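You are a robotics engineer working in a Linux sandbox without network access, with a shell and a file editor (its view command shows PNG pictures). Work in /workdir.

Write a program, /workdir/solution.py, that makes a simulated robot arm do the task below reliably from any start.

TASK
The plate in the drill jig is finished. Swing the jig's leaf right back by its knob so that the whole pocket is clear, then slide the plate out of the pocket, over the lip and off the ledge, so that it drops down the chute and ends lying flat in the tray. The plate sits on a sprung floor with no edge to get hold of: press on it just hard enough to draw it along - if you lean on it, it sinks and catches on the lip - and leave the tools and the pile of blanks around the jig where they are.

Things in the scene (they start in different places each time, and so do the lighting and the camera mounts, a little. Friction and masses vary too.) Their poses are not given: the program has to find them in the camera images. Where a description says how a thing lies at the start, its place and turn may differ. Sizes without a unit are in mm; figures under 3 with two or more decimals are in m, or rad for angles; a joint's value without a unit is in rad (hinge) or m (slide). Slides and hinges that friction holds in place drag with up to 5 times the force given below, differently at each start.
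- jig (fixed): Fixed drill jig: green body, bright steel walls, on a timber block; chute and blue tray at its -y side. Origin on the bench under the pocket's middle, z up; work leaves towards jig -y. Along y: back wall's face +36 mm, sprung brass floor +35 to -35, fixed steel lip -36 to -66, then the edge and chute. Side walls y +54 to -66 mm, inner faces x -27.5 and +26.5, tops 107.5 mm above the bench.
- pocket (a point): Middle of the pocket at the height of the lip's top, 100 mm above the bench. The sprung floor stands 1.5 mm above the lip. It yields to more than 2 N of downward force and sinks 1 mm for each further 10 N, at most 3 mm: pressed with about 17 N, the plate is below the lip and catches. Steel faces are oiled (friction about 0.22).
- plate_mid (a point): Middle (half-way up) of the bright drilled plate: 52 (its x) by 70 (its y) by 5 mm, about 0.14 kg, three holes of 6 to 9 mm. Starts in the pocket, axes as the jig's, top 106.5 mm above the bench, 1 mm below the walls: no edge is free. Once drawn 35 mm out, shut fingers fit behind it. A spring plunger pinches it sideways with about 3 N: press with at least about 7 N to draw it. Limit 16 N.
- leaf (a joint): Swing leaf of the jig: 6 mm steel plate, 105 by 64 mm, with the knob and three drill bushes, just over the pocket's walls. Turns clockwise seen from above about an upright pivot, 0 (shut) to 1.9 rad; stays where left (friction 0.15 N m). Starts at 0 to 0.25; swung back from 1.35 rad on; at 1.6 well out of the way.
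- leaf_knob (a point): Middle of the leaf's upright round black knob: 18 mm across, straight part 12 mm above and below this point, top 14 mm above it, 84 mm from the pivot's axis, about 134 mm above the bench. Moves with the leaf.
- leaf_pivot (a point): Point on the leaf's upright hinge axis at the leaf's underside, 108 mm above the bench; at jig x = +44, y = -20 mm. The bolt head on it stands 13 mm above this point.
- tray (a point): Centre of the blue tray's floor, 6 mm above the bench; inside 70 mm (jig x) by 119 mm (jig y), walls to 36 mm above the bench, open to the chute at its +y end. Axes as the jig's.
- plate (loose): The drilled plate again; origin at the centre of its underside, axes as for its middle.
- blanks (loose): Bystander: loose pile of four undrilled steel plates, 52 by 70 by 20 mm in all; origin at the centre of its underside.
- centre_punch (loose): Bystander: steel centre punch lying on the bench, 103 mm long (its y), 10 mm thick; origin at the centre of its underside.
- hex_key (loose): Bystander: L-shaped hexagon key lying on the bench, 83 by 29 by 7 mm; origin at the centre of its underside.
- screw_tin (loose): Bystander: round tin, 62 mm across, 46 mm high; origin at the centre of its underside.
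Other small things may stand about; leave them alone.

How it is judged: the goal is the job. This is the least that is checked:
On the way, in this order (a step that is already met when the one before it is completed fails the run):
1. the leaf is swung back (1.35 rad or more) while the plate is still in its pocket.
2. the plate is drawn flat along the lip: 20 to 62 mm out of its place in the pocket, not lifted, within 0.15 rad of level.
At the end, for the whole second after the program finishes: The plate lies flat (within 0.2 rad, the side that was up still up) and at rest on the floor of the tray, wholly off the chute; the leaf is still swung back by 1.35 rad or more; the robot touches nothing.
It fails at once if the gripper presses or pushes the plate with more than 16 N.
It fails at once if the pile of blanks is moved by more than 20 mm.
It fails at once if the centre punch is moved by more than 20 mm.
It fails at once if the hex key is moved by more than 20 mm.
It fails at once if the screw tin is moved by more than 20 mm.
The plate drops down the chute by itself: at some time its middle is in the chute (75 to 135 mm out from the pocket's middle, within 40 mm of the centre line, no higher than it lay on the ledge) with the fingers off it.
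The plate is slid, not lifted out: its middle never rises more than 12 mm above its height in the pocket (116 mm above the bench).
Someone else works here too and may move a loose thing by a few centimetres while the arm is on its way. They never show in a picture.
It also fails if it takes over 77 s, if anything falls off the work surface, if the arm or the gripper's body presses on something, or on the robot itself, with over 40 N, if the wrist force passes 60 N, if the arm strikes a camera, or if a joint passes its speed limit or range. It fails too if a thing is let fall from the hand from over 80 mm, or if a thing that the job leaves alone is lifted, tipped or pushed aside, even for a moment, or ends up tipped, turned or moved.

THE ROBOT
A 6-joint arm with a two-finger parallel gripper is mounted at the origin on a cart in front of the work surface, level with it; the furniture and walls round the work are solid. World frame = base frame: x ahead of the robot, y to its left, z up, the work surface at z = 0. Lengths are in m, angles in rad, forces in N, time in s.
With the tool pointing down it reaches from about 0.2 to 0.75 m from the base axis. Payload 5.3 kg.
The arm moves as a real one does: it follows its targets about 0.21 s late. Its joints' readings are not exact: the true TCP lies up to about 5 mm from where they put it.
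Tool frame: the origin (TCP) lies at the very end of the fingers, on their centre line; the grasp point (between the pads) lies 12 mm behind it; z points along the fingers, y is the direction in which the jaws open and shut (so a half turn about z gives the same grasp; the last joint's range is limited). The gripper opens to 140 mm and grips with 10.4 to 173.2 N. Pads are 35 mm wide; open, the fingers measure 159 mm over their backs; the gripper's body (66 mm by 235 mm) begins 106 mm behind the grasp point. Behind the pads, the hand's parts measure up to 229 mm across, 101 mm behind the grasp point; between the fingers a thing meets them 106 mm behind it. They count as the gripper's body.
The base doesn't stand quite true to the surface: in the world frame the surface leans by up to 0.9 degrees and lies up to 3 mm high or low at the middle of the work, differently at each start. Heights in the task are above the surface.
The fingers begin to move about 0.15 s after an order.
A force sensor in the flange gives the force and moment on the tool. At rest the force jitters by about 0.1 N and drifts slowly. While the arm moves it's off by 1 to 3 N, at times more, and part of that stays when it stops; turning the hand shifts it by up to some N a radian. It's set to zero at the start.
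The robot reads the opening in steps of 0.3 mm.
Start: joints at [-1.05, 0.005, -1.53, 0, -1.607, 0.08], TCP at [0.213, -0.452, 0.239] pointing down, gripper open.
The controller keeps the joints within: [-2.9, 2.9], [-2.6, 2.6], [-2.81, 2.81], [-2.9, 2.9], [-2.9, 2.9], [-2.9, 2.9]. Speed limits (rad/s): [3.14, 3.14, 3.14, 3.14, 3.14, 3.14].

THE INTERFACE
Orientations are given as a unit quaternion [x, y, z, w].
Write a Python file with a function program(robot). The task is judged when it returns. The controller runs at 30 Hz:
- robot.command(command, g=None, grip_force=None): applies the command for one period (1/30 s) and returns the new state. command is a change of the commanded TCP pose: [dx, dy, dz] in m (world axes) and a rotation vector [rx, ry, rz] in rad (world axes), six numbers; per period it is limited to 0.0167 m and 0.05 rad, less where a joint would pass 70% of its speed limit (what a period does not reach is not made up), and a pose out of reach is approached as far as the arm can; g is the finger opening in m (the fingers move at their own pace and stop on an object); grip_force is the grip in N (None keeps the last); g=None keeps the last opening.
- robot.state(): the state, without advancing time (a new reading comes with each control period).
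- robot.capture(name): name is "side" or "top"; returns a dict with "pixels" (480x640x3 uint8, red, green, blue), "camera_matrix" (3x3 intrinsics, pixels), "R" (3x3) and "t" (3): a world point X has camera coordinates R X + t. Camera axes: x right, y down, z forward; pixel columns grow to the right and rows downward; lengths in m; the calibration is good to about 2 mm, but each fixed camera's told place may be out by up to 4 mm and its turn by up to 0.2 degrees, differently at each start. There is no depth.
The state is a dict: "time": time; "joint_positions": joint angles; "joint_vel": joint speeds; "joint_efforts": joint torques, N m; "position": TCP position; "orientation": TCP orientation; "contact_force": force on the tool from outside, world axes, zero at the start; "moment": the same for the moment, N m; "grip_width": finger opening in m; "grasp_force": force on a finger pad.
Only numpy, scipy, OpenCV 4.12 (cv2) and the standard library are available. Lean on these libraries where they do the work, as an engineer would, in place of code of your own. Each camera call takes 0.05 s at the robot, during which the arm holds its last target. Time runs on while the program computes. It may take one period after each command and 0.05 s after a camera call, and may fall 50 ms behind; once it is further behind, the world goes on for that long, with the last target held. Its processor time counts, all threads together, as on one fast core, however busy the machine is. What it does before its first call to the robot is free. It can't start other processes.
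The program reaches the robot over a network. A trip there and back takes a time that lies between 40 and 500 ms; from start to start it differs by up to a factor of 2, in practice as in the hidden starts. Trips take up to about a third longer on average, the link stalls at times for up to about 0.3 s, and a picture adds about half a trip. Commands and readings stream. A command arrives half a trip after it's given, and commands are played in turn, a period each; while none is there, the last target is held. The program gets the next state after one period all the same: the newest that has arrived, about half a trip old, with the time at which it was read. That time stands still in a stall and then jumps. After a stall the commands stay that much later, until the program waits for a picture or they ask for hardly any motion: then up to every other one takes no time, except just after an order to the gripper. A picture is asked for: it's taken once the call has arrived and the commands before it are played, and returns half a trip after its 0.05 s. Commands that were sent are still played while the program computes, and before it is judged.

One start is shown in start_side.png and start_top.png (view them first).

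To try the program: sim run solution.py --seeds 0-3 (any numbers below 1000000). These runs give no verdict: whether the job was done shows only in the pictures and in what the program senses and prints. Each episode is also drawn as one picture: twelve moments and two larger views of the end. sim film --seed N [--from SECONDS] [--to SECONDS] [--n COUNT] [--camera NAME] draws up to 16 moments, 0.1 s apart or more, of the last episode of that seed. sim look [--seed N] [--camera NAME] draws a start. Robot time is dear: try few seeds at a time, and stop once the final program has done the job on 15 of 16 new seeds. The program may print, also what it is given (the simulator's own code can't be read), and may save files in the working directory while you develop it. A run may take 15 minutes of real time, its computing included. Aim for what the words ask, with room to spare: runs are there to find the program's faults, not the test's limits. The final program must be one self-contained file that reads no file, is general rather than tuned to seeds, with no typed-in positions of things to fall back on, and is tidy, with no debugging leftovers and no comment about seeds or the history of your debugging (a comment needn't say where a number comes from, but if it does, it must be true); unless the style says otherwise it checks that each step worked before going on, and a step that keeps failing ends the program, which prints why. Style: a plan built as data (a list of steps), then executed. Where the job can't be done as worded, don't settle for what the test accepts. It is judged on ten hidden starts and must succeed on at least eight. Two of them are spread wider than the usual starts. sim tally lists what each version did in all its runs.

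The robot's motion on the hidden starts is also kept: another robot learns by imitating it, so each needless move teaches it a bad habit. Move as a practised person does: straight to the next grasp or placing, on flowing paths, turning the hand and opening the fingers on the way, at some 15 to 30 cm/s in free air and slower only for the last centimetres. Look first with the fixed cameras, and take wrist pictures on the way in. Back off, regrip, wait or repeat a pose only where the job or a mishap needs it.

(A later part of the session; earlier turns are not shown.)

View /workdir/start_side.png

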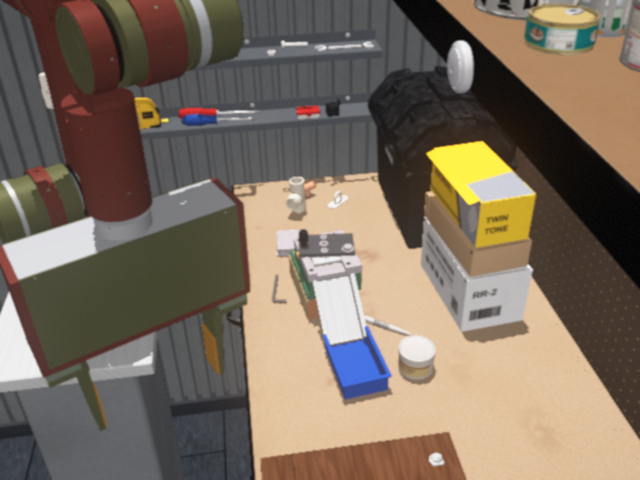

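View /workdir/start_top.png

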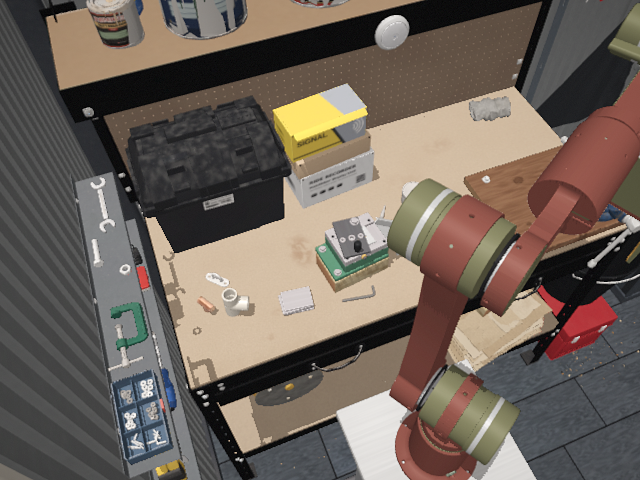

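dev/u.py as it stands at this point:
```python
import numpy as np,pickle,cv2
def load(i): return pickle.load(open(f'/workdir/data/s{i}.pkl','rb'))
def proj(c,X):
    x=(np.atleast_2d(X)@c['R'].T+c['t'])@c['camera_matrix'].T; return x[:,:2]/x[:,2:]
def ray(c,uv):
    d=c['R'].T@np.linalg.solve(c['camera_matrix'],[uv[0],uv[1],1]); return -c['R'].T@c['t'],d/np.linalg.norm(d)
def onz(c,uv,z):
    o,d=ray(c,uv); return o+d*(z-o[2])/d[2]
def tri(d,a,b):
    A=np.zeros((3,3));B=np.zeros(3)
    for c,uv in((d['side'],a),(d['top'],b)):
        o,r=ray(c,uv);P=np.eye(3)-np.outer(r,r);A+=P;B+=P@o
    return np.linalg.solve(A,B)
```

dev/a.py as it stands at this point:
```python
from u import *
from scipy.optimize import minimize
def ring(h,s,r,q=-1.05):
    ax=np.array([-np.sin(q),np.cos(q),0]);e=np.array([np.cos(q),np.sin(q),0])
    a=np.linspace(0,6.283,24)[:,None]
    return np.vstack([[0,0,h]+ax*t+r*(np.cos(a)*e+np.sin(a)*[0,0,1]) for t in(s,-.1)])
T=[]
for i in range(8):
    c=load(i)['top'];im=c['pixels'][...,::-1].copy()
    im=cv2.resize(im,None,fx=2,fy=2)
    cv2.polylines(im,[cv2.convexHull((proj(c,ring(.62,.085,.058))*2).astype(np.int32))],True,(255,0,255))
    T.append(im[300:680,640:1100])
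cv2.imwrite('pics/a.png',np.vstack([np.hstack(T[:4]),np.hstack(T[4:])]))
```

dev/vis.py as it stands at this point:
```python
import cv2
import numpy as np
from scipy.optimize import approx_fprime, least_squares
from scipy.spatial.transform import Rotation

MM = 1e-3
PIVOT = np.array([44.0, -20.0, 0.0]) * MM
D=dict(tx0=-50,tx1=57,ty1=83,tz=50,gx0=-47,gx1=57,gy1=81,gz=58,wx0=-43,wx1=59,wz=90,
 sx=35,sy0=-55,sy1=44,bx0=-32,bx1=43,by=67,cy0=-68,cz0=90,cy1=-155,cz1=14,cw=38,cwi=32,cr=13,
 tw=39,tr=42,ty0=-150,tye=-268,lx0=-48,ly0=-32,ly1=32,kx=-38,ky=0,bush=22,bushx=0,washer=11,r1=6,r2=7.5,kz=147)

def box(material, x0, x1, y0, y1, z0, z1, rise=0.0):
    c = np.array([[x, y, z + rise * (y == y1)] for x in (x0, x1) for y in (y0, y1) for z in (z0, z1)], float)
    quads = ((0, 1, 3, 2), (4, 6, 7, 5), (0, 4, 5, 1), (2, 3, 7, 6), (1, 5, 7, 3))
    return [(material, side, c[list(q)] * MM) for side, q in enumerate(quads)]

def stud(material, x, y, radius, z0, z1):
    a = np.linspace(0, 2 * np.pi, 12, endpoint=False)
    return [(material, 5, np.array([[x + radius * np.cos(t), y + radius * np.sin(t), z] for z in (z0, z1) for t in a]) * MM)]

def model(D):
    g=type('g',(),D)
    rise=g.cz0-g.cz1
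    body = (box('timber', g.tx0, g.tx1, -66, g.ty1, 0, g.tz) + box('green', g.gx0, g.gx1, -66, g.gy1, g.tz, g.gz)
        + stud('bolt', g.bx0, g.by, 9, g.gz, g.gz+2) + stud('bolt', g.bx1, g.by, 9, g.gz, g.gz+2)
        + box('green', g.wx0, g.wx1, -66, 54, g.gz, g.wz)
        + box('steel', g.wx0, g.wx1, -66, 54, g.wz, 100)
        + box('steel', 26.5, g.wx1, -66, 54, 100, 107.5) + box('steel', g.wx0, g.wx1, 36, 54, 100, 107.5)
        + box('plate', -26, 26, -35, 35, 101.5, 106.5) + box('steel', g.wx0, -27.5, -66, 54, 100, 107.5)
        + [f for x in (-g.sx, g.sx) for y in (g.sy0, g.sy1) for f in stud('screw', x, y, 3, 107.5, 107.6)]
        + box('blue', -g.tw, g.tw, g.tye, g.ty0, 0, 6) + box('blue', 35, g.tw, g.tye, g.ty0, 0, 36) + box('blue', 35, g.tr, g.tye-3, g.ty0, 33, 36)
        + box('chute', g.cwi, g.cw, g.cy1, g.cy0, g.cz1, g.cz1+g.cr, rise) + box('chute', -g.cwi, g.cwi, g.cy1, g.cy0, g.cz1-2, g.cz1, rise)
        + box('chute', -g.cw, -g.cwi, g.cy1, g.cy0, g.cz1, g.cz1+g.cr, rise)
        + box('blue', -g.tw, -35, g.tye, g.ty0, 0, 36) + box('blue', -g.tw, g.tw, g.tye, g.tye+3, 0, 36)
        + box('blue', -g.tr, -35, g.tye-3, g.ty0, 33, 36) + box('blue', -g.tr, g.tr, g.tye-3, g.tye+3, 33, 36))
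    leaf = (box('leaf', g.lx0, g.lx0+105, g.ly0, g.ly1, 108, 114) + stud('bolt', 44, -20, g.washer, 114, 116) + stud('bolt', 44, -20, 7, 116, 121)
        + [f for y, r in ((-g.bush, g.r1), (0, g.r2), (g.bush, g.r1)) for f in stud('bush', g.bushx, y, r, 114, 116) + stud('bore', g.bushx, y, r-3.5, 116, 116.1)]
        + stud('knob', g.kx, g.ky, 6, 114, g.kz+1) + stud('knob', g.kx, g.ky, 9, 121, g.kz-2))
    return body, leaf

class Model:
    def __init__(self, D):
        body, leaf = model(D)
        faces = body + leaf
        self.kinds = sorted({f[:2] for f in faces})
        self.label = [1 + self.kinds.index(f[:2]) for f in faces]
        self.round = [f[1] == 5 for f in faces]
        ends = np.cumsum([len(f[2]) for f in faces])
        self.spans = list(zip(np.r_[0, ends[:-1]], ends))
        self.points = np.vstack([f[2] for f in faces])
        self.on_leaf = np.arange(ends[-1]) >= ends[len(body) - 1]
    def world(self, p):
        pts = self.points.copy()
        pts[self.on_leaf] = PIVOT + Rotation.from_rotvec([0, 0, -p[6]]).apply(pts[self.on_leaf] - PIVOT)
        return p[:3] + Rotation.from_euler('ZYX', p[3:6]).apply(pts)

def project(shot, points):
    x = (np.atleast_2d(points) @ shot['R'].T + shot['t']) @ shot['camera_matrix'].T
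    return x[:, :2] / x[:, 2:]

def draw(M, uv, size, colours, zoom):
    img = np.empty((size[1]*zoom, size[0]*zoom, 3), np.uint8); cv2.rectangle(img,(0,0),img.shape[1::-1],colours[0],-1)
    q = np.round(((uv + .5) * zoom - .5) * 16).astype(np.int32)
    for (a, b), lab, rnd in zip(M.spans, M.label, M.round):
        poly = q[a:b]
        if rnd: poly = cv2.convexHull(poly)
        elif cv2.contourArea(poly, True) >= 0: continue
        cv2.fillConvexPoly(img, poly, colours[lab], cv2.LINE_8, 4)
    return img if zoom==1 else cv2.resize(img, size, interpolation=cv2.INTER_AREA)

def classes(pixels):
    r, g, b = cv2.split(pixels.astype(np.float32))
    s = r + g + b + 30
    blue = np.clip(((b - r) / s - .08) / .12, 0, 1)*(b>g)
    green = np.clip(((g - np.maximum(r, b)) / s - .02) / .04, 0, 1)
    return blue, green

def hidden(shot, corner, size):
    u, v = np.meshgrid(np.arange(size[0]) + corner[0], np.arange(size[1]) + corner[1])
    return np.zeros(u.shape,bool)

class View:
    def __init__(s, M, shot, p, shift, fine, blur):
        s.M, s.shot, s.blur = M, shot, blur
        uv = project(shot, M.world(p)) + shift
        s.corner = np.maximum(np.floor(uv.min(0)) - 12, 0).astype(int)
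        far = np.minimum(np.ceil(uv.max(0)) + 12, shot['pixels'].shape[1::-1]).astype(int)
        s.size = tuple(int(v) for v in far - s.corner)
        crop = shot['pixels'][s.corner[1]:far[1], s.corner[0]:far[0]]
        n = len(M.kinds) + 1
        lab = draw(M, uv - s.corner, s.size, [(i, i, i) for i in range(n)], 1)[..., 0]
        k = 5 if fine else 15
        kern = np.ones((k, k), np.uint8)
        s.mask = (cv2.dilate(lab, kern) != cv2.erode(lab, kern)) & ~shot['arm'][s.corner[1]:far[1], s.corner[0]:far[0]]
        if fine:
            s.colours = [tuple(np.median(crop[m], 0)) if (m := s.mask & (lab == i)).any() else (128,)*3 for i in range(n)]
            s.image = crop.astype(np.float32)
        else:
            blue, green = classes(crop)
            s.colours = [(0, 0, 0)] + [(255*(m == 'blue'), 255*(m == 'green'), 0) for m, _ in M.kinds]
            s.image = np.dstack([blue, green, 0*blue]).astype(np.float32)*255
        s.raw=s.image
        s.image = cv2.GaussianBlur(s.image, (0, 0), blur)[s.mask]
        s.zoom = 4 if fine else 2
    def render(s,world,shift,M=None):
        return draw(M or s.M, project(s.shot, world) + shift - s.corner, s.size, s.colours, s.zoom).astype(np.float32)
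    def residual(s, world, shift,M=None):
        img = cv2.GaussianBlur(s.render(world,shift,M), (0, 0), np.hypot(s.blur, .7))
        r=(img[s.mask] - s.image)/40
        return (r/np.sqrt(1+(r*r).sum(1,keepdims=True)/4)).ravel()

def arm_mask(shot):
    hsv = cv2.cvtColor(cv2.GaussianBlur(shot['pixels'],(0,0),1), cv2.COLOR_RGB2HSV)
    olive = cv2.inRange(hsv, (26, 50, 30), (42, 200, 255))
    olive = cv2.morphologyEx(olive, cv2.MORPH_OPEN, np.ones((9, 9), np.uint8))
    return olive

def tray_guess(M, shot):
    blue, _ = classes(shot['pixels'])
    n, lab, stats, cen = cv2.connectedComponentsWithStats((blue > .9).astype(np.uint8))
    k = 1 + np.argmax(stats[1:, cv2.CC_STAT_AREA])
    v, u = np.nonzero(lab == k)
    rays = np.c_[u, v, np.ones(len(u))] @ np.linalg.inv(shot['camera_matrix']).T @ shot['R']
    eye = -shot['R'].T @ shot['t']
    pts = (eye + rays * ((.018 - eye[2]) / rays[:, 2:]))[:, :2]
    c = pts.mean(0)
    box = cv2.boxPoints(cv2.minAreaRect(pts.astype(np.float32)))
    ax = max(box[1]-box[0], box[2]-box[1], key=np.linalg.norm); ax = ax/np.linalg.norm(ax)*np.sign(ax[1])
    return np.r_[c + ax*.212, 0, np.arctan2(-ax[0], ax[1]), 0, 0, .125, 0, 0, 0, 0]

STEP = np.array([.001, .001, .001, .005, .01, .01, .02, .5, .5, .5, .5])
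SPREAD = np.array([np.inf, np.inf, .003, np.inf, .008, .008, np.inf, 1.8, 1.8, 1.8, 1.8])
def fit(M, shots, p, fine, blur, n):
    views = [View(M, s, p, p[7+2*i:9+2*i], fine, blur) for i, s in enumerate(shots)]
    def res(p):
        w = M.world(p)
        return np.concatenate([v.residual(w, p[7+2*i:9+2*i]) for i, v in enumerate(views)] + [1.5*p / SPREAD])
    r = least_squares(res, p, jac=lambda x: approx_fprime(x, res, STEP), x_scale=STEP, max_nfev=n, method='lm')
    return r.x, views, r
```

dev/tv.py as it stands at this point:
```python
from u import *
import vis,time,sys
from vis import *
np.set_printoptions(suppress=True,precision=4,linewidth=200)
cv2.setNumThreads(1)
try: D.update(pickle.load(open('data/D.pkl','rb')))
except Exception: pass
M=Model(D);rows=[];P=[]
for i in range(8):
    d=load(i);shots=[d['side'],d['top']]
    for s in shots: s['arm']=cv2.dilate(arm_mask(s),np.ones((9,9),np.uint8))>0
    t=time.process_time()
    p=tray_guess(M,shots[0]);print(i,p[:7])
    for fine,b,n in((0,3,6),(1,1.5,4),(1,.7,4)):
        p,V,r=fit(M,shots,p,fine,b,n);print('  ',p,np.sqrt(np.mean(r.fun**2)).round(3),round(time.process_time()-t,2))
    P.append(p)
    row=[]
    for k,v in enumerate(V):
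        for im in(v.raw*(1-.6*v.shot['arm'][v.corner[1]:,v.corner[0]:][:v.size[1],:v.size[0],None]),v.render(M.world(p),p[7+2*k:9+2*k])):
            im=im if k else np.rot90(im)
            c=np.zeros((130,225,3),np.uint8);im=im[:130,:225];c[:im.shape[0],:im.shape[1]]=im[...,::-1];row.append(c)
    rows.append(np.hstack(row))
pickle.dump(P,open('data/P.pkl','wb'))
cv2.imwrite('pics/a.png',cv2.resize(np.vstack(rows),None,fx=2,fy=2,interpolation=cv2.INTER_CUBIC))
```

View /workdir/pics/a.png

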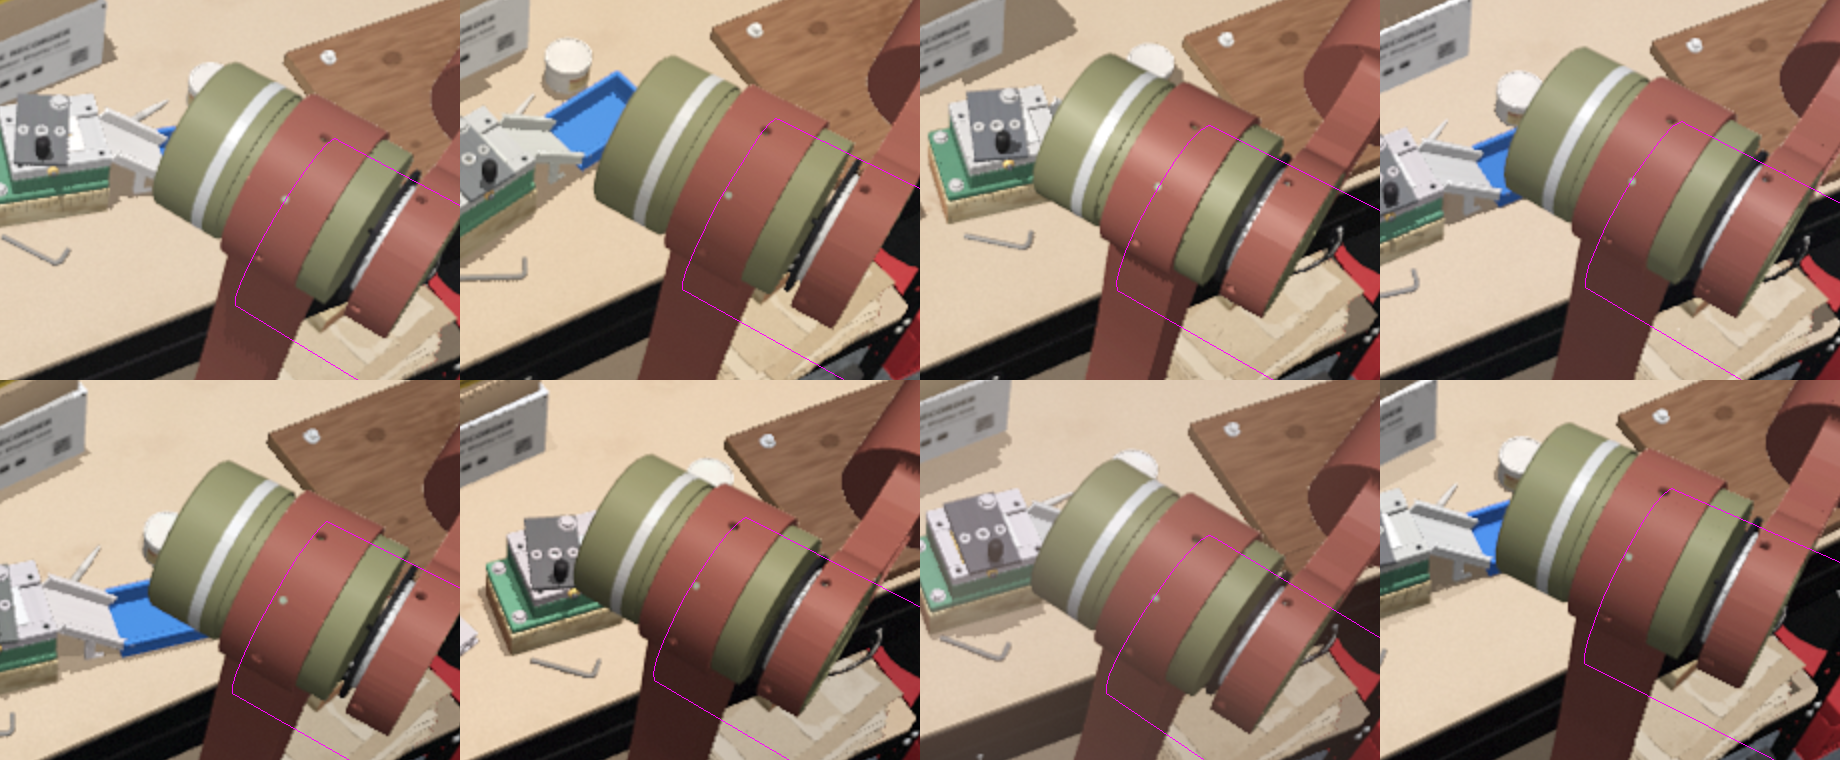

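```bash
cd /workdir; cat > dev/a.py <<'E'
from u import *
from scipy.optimize import least_squares
def ring(h,s,r,q=-1.05):
    ax=np.array([-np.sin(q),np.cos(q),0]);e=np.array([np.cos(q),np.sin(q),0])
    a=np.linspace(0,6.283,48)[:,None]
    return np.vstack([[0,0,h]+ax*t+r*(np.cos(a)*e+np.sin(a)*[0,0,1]) for t in(s,-.1)])
pts=[[(153,200),(230,62),(180,115)],[(595,193),(670,55),(622,108)],[(1035,188),(1108,54),(1060,105)],[(1505,180),(1581,47),(1530,100)],[(150,595),(226,461),(176,512)],[(574,587),(649,454),(600,506)],[(1033,597),(1112,460),(1060,512)],[(1497,556),(1570,423),(1522,474)]]
C=[load(i)['top'] for i in range(8)]
def res(p):
    o=[]
    for i,c in enumerate(C):
        h=cv2.convexHull((proj(c,ring(*p))*2).astype(np.float32))
        o+=[cv2.pointPolygonTest(h,(float(x-(i%4)*460+640),float(y-(i//4)*380+300)),True) for x,y in pts[i]]
    return np.array(o)
r=least_squares(res,[.66,.15,.056],diff_step=1e-3);print(r.x,r.fun.round(1))
E
python3 dev/a.py
```

```text
[0.65151423 0.15309837 0.04748036] [ 0.2 -4.6 -5.6 -2.3  5.  -1.1  2.3 -4.  -2.1  3.3 -4.  -2.1  1.   7.5
  3.  -1.6  3.3  3.5 -2.2 -1.7 -1.1  4.1 -1.5  1.2]
```

```bash
cd /workdir; python3 - <<'E'
s=open('dev/vis.py').read()
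s=s.replace('''    def world(self, p):
        pts = self.points.copy()
        pts[self.on_leaf] = PIVOT + Rotation.from_rotvec([0, 0, -p[6]]).apply(pts[self.on_leaf] - PIVOT)
        return p[:3] + Rotation.from_euler('ZYX', p[3:6]).apply(pts)
''','''    def world(self, origin, yaw, leaf):
        pts = self.points.copy()
        pts[self.on_leaf] = PIVOT + (pts[self.on_leaf] - PIVOT) @ turn(-leaf).T
        return origin + pts @ turn(yaw).T
def turn(a):
    c,s=np.cos(a),np.sin(a); return np.array([[c,-s,0],[s,c,0],[0,0,1]])
''')
s=s.replace("def __init__(s, M, shot, p, shift, fine, blur)","def __init__(s, M, shot, w, shift, fine, blur)").replace("project(shot, M.world(p)) + shift","project(shot, w) + shift")
a=s.index('def arm_mask');b=s.index('def tray_guess')
s=s[:a]+'''def arm_mask(shot,q=-1.05):
    a = np.linspace(0, 2*np.pi, 24)
    pts = np.array([[.054*np.cos(t), y, .65+.054*np.sin(t)] for y in (.157,-.1) for t in a]) @ turn(q).T
    m=np.zeros(shot['pixels'].shape[:2],np.uint8)
    cv2.fillConvexPoly(m, cv2.convexHull(project(shot,pts).astype(np.int32)),1)
    return m>0

'''+s[b:]
s=s[:s.index("    return np.r_[c + ax")]+'''    return np.r_[c + ax*.222, 0], np.array([np.arctan2(-ax[0], ax[1]), .125, 0, 0, 0, 0])

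STEP = np.array([.01, .03, .5, .5, .5, .5])
REF=np.array([0,0,.1])
def fit(M, shots, o, p, fine, blur, n):
    w=M.world(o,*p[:2])
    views = [View(M, s, w, p[2+2*i:4+2*i], fine, blur) for i, s in enumerate(shots)]
    def res(p):
        w = M.world(o,*p[:2])
        return np.concatenate([v.residual(w, p[2+2*i:4+2*i]) for i, v in enumerate(views)] + [[(p[1]-.125)*(3 if fine else 300)]])
    def jac(p):
        return np.column_stack([(res(p+e)-res(p-e))/(2*e.sum()) for e in np.diag(STEP)])
    r = least_squares(res, p, jac=jac, x_scale=STEP, max_nfev=n, xtol=1e-3,ftol=1e-3)
    seen=[project(s,o+REF)[0]+r.x[2+2*i:4+2*i] for i,s in enumerate(shots)]
    t=least_squares(lambda o: np.r_[np.concatenate([u-project(s,o+REF)[0] for s,u in zip(shots,seen)])/1.8, o[2]/.0025],o)
    return t.x,np.r_[r.x[:2],t.fun[:4]*1.8], views, r
'''
open('dev/vis.py','w').write(s)
s=open('dev/tv.py').read()
s=s.replace("cv2.dilate(arm_mask(s),np.ones((9,9),np.uint8))>0","arm_mask(s)").replace("p=tray_guess(M,shots[0]);print(i,p[:7])","o,p=tray_guess(M,shots[0]);print(i,o,p)").replace("p,V,r=fit(M,shots,p,fine,b,n);print('  ',p,","o,p,V,r=fit(M,shots,o,p,fine,b,n);print('  ',o,p,").replace("P.append(p)","P.append((o,p))").replace("M.world(p),p[7+2*k:9+2*k]","M.world(o,*p[:2]),p[2+2*k:4+2*k]")
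open('dev/tv.py','w').write(s)
E
cat > dev/bundle.py <<'E'
from u import *
from vis import *
cv2.setNumThreads(1)
try: D.update(pickle.load(open('data/D.pkl','rb')))
except Exception: pass
P=pickle.load(open('data/P.pkl','rb'))
keys=[k for k in D if k not in('kz','ky','bushx')]
SH=[]
for i in range(8):
    d=load(i);sh=[d['side'],d['top']]
    for s in sh:s['arm']=arm_mask(s)
    SH.append(sh)
for it in range(5):
    M=Model(D);VV=[]
    for i in range(8):
        o,p,V,r=fit(M,SH[i],*P[i],1,.7,3);P[i]=(o,p);VV.append(V)
    def res(x):
        m=Model({**D,**dict(zip(keys,x))})
        return np.concatenate([v.residual(m.world(o,*p[:2]),p[2+2*k:4+2*k],m) for (o,p),V in zip(P,VV) for k,v in enumerate(V)])
    x=np.array([D[k] for k in keys],float)
    r=least_squares(res,x,jac=lambda x:np.column_stack([(res(x+e)-res(x-e))/2 for e in np.eye(len(x))]),max_nfev=4)
    D.update(zip(keys,r.x));print(np.sqrt(np.mean(r.fun**2)),{k:round(float(D[k]),1) for k in keys})
pickle.dump(D,open('data/D.pkl','wb'))
E
export OMP_NUM_THREADS=1; python3 dev/tv.py; python3 dev/bundle.py; python3 dev/tv.py
```

View /workdir/pics/a.png

```text
0 [ 0.5396 -0.023   0.    ] [-0.2133  0.125   0.      0.      0.      0.    ]
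   [ 0.5417 -0.0234  0.0006] [-0.2166  0.125  -0.7328 -0.0974 -0.1257 -1.1505] 0.143 0.15
   [ 0.5414 -0.0235  0.0004] [-0.2157  0.2144 -0.8297  0.2116 -0.3687 -1.2318] 0.389 0.25
   [ 0.5415 -0.0234  0.0005] [-0.2157  0.2203 -0.824   0.0905 -0.2821 -1.2495] 0.442 0.33
1 [0.5044 0.0116 0.    ] [0.1836 0.125  0.     0.     0.     0.    ]
   [ 0.5006  0.0154 -0.0016] [ 0.1887  0.125   1.2487  0.8963 -0.1341  1.9485] 0.142 0.14
   [ 0.499   0.0153 -0.0021] [ 0.1958  0.0406  1.2034  1.4768 -0.5373  2.0266] 0.388 0.28
   [ 0.499   0.0152 -0.0021] [ 0.196   0.0188  1.2093  1.4766 -0.5351  2.035 ] 0.439 0.39
2 [ 0.5124 -0.0775  0.    ] [-0.172  0.125  0.     0.     0.     0.   ]
   [ 0.5135 -0.0776  0.0003] [-0.1734  0.1249 -0.5065  0.0505 -0.2272 -0.7804] 0.16 0.1
   [ 0.5139 -0.0778 -0.    ] [-0.1762  0.1448 -0.3637  0.3189 -0.3773 -0.4758] 0.411 0.19
   [ 0.5139 -0.0778 -0.    ] [-0.1763  0.145  -0.3652  0.3215 -0.3799 -0.4774] 0.481 0.25
3 [0.4976 0.0426 0.    ] [0.0355 0.125  0.     0.     0.     0.    ]
   [ 0.4967  0.0473 -0.0009] [ 0.0292  0.1241  0.5806  0.5908 -0.1681  0.9545] 0.197 0.1
   [ 0.4961  0.047  -0.0012] [ 0.0355  0.047   0.2552  1.2081 -0.6573  0.667 ] 0.361 0.23
   [ 0.496   0.0469 -0.0013] [ 0.0363  0.0261  0.2379  1.2528 -0.6906  0.6548] 0.426 0.31
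4 [0.4534 0.075  0.    ] [-0.1835  0.125   0.      0.      0.      0.    ]
   [0.4522 0.0743 0.0003] [-0.174   0.125   0.1503 -0.4532  0.33    0.084 ] 0.164 0.15
   [ 0.454   0.074  -0.0002] [-0.1853  0.1336  0.7604 -0.2461  0.4348  0.9008] 0.32 0.27
   [ 0.4543  0.0742 -0.0002] [-0.1871  0.1277  0.7471 -0.2231  0.4158  0.8896] 0.401 0.36
5 [ 0.4591 -0.0813  0.    ] [-0.0947  0.125   0.      0.      0.      0.    ]
   [ 0.4587 -0.0791 -0.0003] [-0.0935  0.1245  0.189   0.2062 -0.0766  0.3468] 0.157 0.12
   [ 0.4591 -0.0782 -0.001 ] [-0.0966  0.2103  0.2929  0.7585 -0.4463  0.6704] 0.453 0.23
   [ 0.4592 -0.0783 -0.001 ] [-0.0968  0.2301  0.2966  0.7465 -0.4358  0.6725] 0.521 0.31
6 [ 0.4855 -0.0358  0.    ] [-0.0546  0.125   0.      0.      0.      0.    ]
   [ 0.4855 -0.0396  0.0005] [-0.0675  0.1222  0.7688 -1.032   0.9715  0.8898] 0.264 0.15
   [ 0.4847 -0.0387  0.0006] [-0.0625  0.0461  0.3723 -0.9422  0.793   0.3275] 0.412 0.24
   [ 0.485  -0.0387  0.0008] [-0.0612  0.0298  0.0819 -0.8559  0.6479 -0.0788] 0.471 0.35
7 [0.5244 0.019  0.    ] [-0.1194  0.125   0.      0.      0.      0.    ]
   [0.5279 0.0212 0.0002] [-0.1316  0.124  -0.5863  0.2135 -0.3653 -0.7614] 0.182 0.11
   [0.5261 0.0213 0.0003] [-0.1224  0.1107 -0.9831  0.3832 -0.6282 -1.2666] 0.377 0.2
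   [0.526  0.0213 0.0003] [-0.1211  0.1093 -1.0476  0.3912 -0.6593 -1.3549] 0.453 0.31
0.41904256 {'tx0': -49.9, 'tx1': 58.3, 'ty1': 84.4, 'tz': 49.1, 'gx0': -46.3, 'gx1': 56.2, 'gy1': 80.7, 'gz': 59.2, 'wx0': -43.4, 'wx1': 57.6, 'wz': 90.6, 'sx': 34.7, 'sy0': -54.0, 'sy1': 44.5, 'bx0': -31.7, 'bx1': 44.3, 'by': 68.1, 'cy0': -69.2, 'cz0': 92.3, 'cy1': -153.8, 'cz1': 14.2, 'cw': 39.1, 'cwi': 32.6, 'cr': 12.5, 'tw': 38.7, 'tr': 41.4, 'ty0': -148.8, 'tye': -271.8, 'lx0': -48.2, 'ly0': -32.0, 'ly1': 32.9, 'kx': -38.0, 'bush': 21.5, 'washer': 11.1, 'r1': 7.2, 'r2': 9.1}
0.41794446 {'tx0': -49.7, 'tx1': 58.6, 'ty1': 84.9, 'tz': 49.0, 'gx0': -46.1, 'gx1': 56.4, 'gy1': 80.8, 'gz': 59.1, 'wx0': -43.4, 'wx1': 57.3, 'wz': 91.2, 'sx': 34.8, 'sy0': -54.0, 'sy1': 44.7, 'bx0': -31.5, 'bx1': 44.4, 'by': 68.3, 'cy0': -69.1, 'cz0': 92.7, 'cy1': -153.8, 'cz1': 13.6, 'cw': 39.6, 'cwi': 32.2, 'cr': 13.0, 'tw': 38.9, 'tr': 41.4, 'ty0': -148.7, 'tye': -272.3, 'lx0': -48.2, 'ly0': -31.9, 'ly1': 33.1, 'kx': -38.0, 'bush': 21.6, 'washer': 11.2, 'r1': 8.5, 'r2': 10.4}
0.41758403 {'tx0': -49.6, 'tx1': 58.7, 'ty1': 85.1, 'tz': 49.0, 'gx0': -46.1, 'gx1': 56.6, 'gy1': 81.0, 'gz': 59.2, 'wx0': -43.4, 'wx1': 57.2, 'wz': 91.6, 'sx': 34.7, 'sy0': -53.8, 'sy1': 45.0, 'bx0': -31.5, 'bx1': 44.5, 'by': 68.4, 'cy0': -68.9, 'cz0': 92.8, 'cy1': -153.8, 'cz1': 13.1, 'cw': 39.7, 'cwi': 32.1, 'cr': 13.6, 'tw': 39.0, 'tr': 41.4, 'ty0': -148.8, 'tye': -272.5, 'lx0': -48.2, 'ly0': -31.8, 'ly1': 33.2, 'kx': -37.9, 'bush': 21.5, 'washer': 11.2, 'r1': 9.8, 'r2': 11.6}
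0.41670808 {'tx0': -49.6, 'tx1': 59.1, 'ty1': 85.1, 'tz': 48.8, 'gx0': -45.9, 'gx1': 56.8, 'gy1': 81.1, 'gz': 59.0, 'wx0': -43.5, 'wx1': 57.1, 'wz': 91.8, 'sx': 34.7, 'sy0': -54.1, 'sy1': 44.9, 'bx0': -31.2, 'bx1': 44.8, 'by': 68.3, 'cy0': -67.8, 'cz0': 92.0, 'cy1': -153.8, 'cz1': 12.8, 'cw': 39.7, 'cwi': 32.1, 'cr': 15.6, 'tw': 39.1, 'tr': 41.3, 'ty0': -148.9, 'tye': -272.6, 'lx0': -48.1, 'ly0': -31.8, 'ly1': 33.3, 'kx': -38.0, 'bush': 21.4, 'washer': 11.2, 'r1': 10.6, 'r2': 12.5}
0.41746876 {'tx0': -49.6, 'tx1': 59.2, 'ty1': 85.2, 'tz': 48.8, 'gx0': -45.9, 'gx1': 56.7, 'gy1': 81.1, 'gz': 59.1, 'wx0': -43.5, 'wx1': 57.1, 'wz': 92.0, 'sx': 34.7, 'sy0': -54.0, 'sy1': 44.9, 'bx0': -31.3, 'bx1': 44.7, 'by': 68.4, 'cy0': -67.3, 'cz0': 91.8, 'cy1': -153.6, 'cz1': 12.6, 'cw': 39.7, 'cwi': 32.0, 'cr': 16.9, 'tw': 39.2, 'tr': 41.4, 'ty0': -149.0, 'tye': -272.7, 'lx0': -48.1, 'ly0': -31.7, 'ly1': 33.4, 'kx': -38.0, 'bush': 21.4, 'washer': 11.2, 'r1': 11.0, 'r2': 13.0}
0 [ 0.5396 -0.023   0.    ] [-0.2133  0.125   0.      0.      0.      0.    ]
   [ 0.5415 -0.0222  0.0011] [-0.2152  0.125  -0.5684 -0.6891  0.3324 -1.0252] 0.139 0.13
   [ 0.5414 -0.0236  0.0005] [-0.2159  0.2144 -0.7235  0.0081 -0.1976 -1.1128] 0.346 0.22
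   [ 0.5414 -0.0236  0.0005] [-0.2159  0.2144 -0.7235  0.0081 -0.1976 -1.1128] 0.412 0.26
1 [0.5044 0.0116 0.    ] [0.1836 0.125  0.     0.     0.     0.    ]
   [ 0.4998  0.0163 -0.0013] [0.1913 0.125  1.2647 0.4878 0.1451 1.867 ] 0.163 0.11
   [ 0.4987  0.0163 -0.0018] [ 0.1948  0.0105  1.1667  1.1805 -0.3521  1.9002] 0.378 0.26
   [ 0.4988  0.016  -0.0019] [ 0.1949  0.0046  1.1579  1.2122 -0.3768  1.8968] 0.414 0.34
2 [ 0.5124 -0.0775  0.    ] [-0.172  0.125  0.     0.     0.     0.   ]
   [ 0.513  -0.0762  0.0008] [-0.1718  0.125  -0.3446 -0.5613  0.2957 -0.7079] 0.149 0.12
   [ 0.5138 -0.0774  0.0002] [-0.1761  0.1431 -0.2347 -0.0752 -0.0305 -0.3912] 0.372 0.19
   [ 0.5138 -0.0776  0.0002] [-0.1759  0.1469 -0.2979  0.0137 -0.1214 -0.464 ] 0.443 0.28
3 [0.4976 0.0426 0.    ] [0.0355 0.125  0.     0.     0.     0.    ]
   [ 0.4959  0.0481 -0.0004] [0.0301 0.1247 0.6015 0.0589 0.1661 0.8433] 0.205 0.16
   [ 0.4959  0.047  -0.001 ] [ 0.0364  0.0369  0.2834  0.9291 -0.4759  0.6329] 0.358 0.26
   [ 0.4956  0.0468 -0.0011] [ 0.0379  0.0305  0.2495  1.0814 -0.5811  0.626 ] 0.393 0.36
4 [0.4534 0.075  0.    ] [-0.1835  0.125   0.      0.      0.      0.    ]
   [0.4517 0.0751 0.0008] [-0.1705  0.1251  0.27   -1.083   0.7537  0.089 ] 0.174 0.13
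   [0.4534 0.074  0.    ] [-0.1822  0.1395  0.762  -0.5372  0.6113  0.8349] 0.299 0.22
   [ 0.4538  0.0739 -0.0001] [-0.1853  0.1304  0.7568 -0.4031  0.5283  0.8598] 0.355 0.29
5 [ 0.4591 -0.0813  0.    ] [-0.0947  0.125   0.      0.      0.      0.    ]
   [ 0.4587 -0.0777  0.0001] [-0.0948  0.125   0.4014 -0.3885  0.4533  0.4848] 0.154 0.16
   [ 0.4591 -0.0781 -0.0007] [-0.0958  0.2139  0.3953  0.4631 -0.1839  0.7344] 0.409 0.28
   [ 0.459  -0.0786 -0.0008] [-0.0954  0.2314  0.3679  0.5133 -0.2327  0.7089] 0.46 0.37
6 [ 0.4855 -0.0358  0.    ] [-0.0546  0.125   0.      0.      0.      0.    ]
   [ 0.4846 -0.0383  0.0012] [-0.062   0.1233  0.458  -1.5865  1.2862  0.3038] 0.261 0.17
   [ 0.4844 -0.0389  0.0009] [-0.0598  0.0393  0.1984 -1.1403  0.8885  0.0259] 0.398 0.3
   [ 0.4848 -0.0391  0.0009] [-0.0607  0.0349  0.1144 -1.0456  0.7959 -0.0754] 0.44 0.39
7 [0.5244 0.019  0.    ] [-0.1194  0.125   0.      0.      0.      0.    ]
   [0.527  0.0221 0.0007] [-0.1284  0.1244 -0.5409 -0.3701 -0.0005 -0.871 ] 0.169 0.13
   [0.5258 0.021  0.0003] [-0.1209  0.1135 -0.9658  0.3291 -0.5893 -1.2584] 0.326 0.22
   [0.526  0.0209 0.0002] [-0.1207  0.107  -0.9748  0.4231 -0.6489 -1.2432] 0.391 0.31
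```

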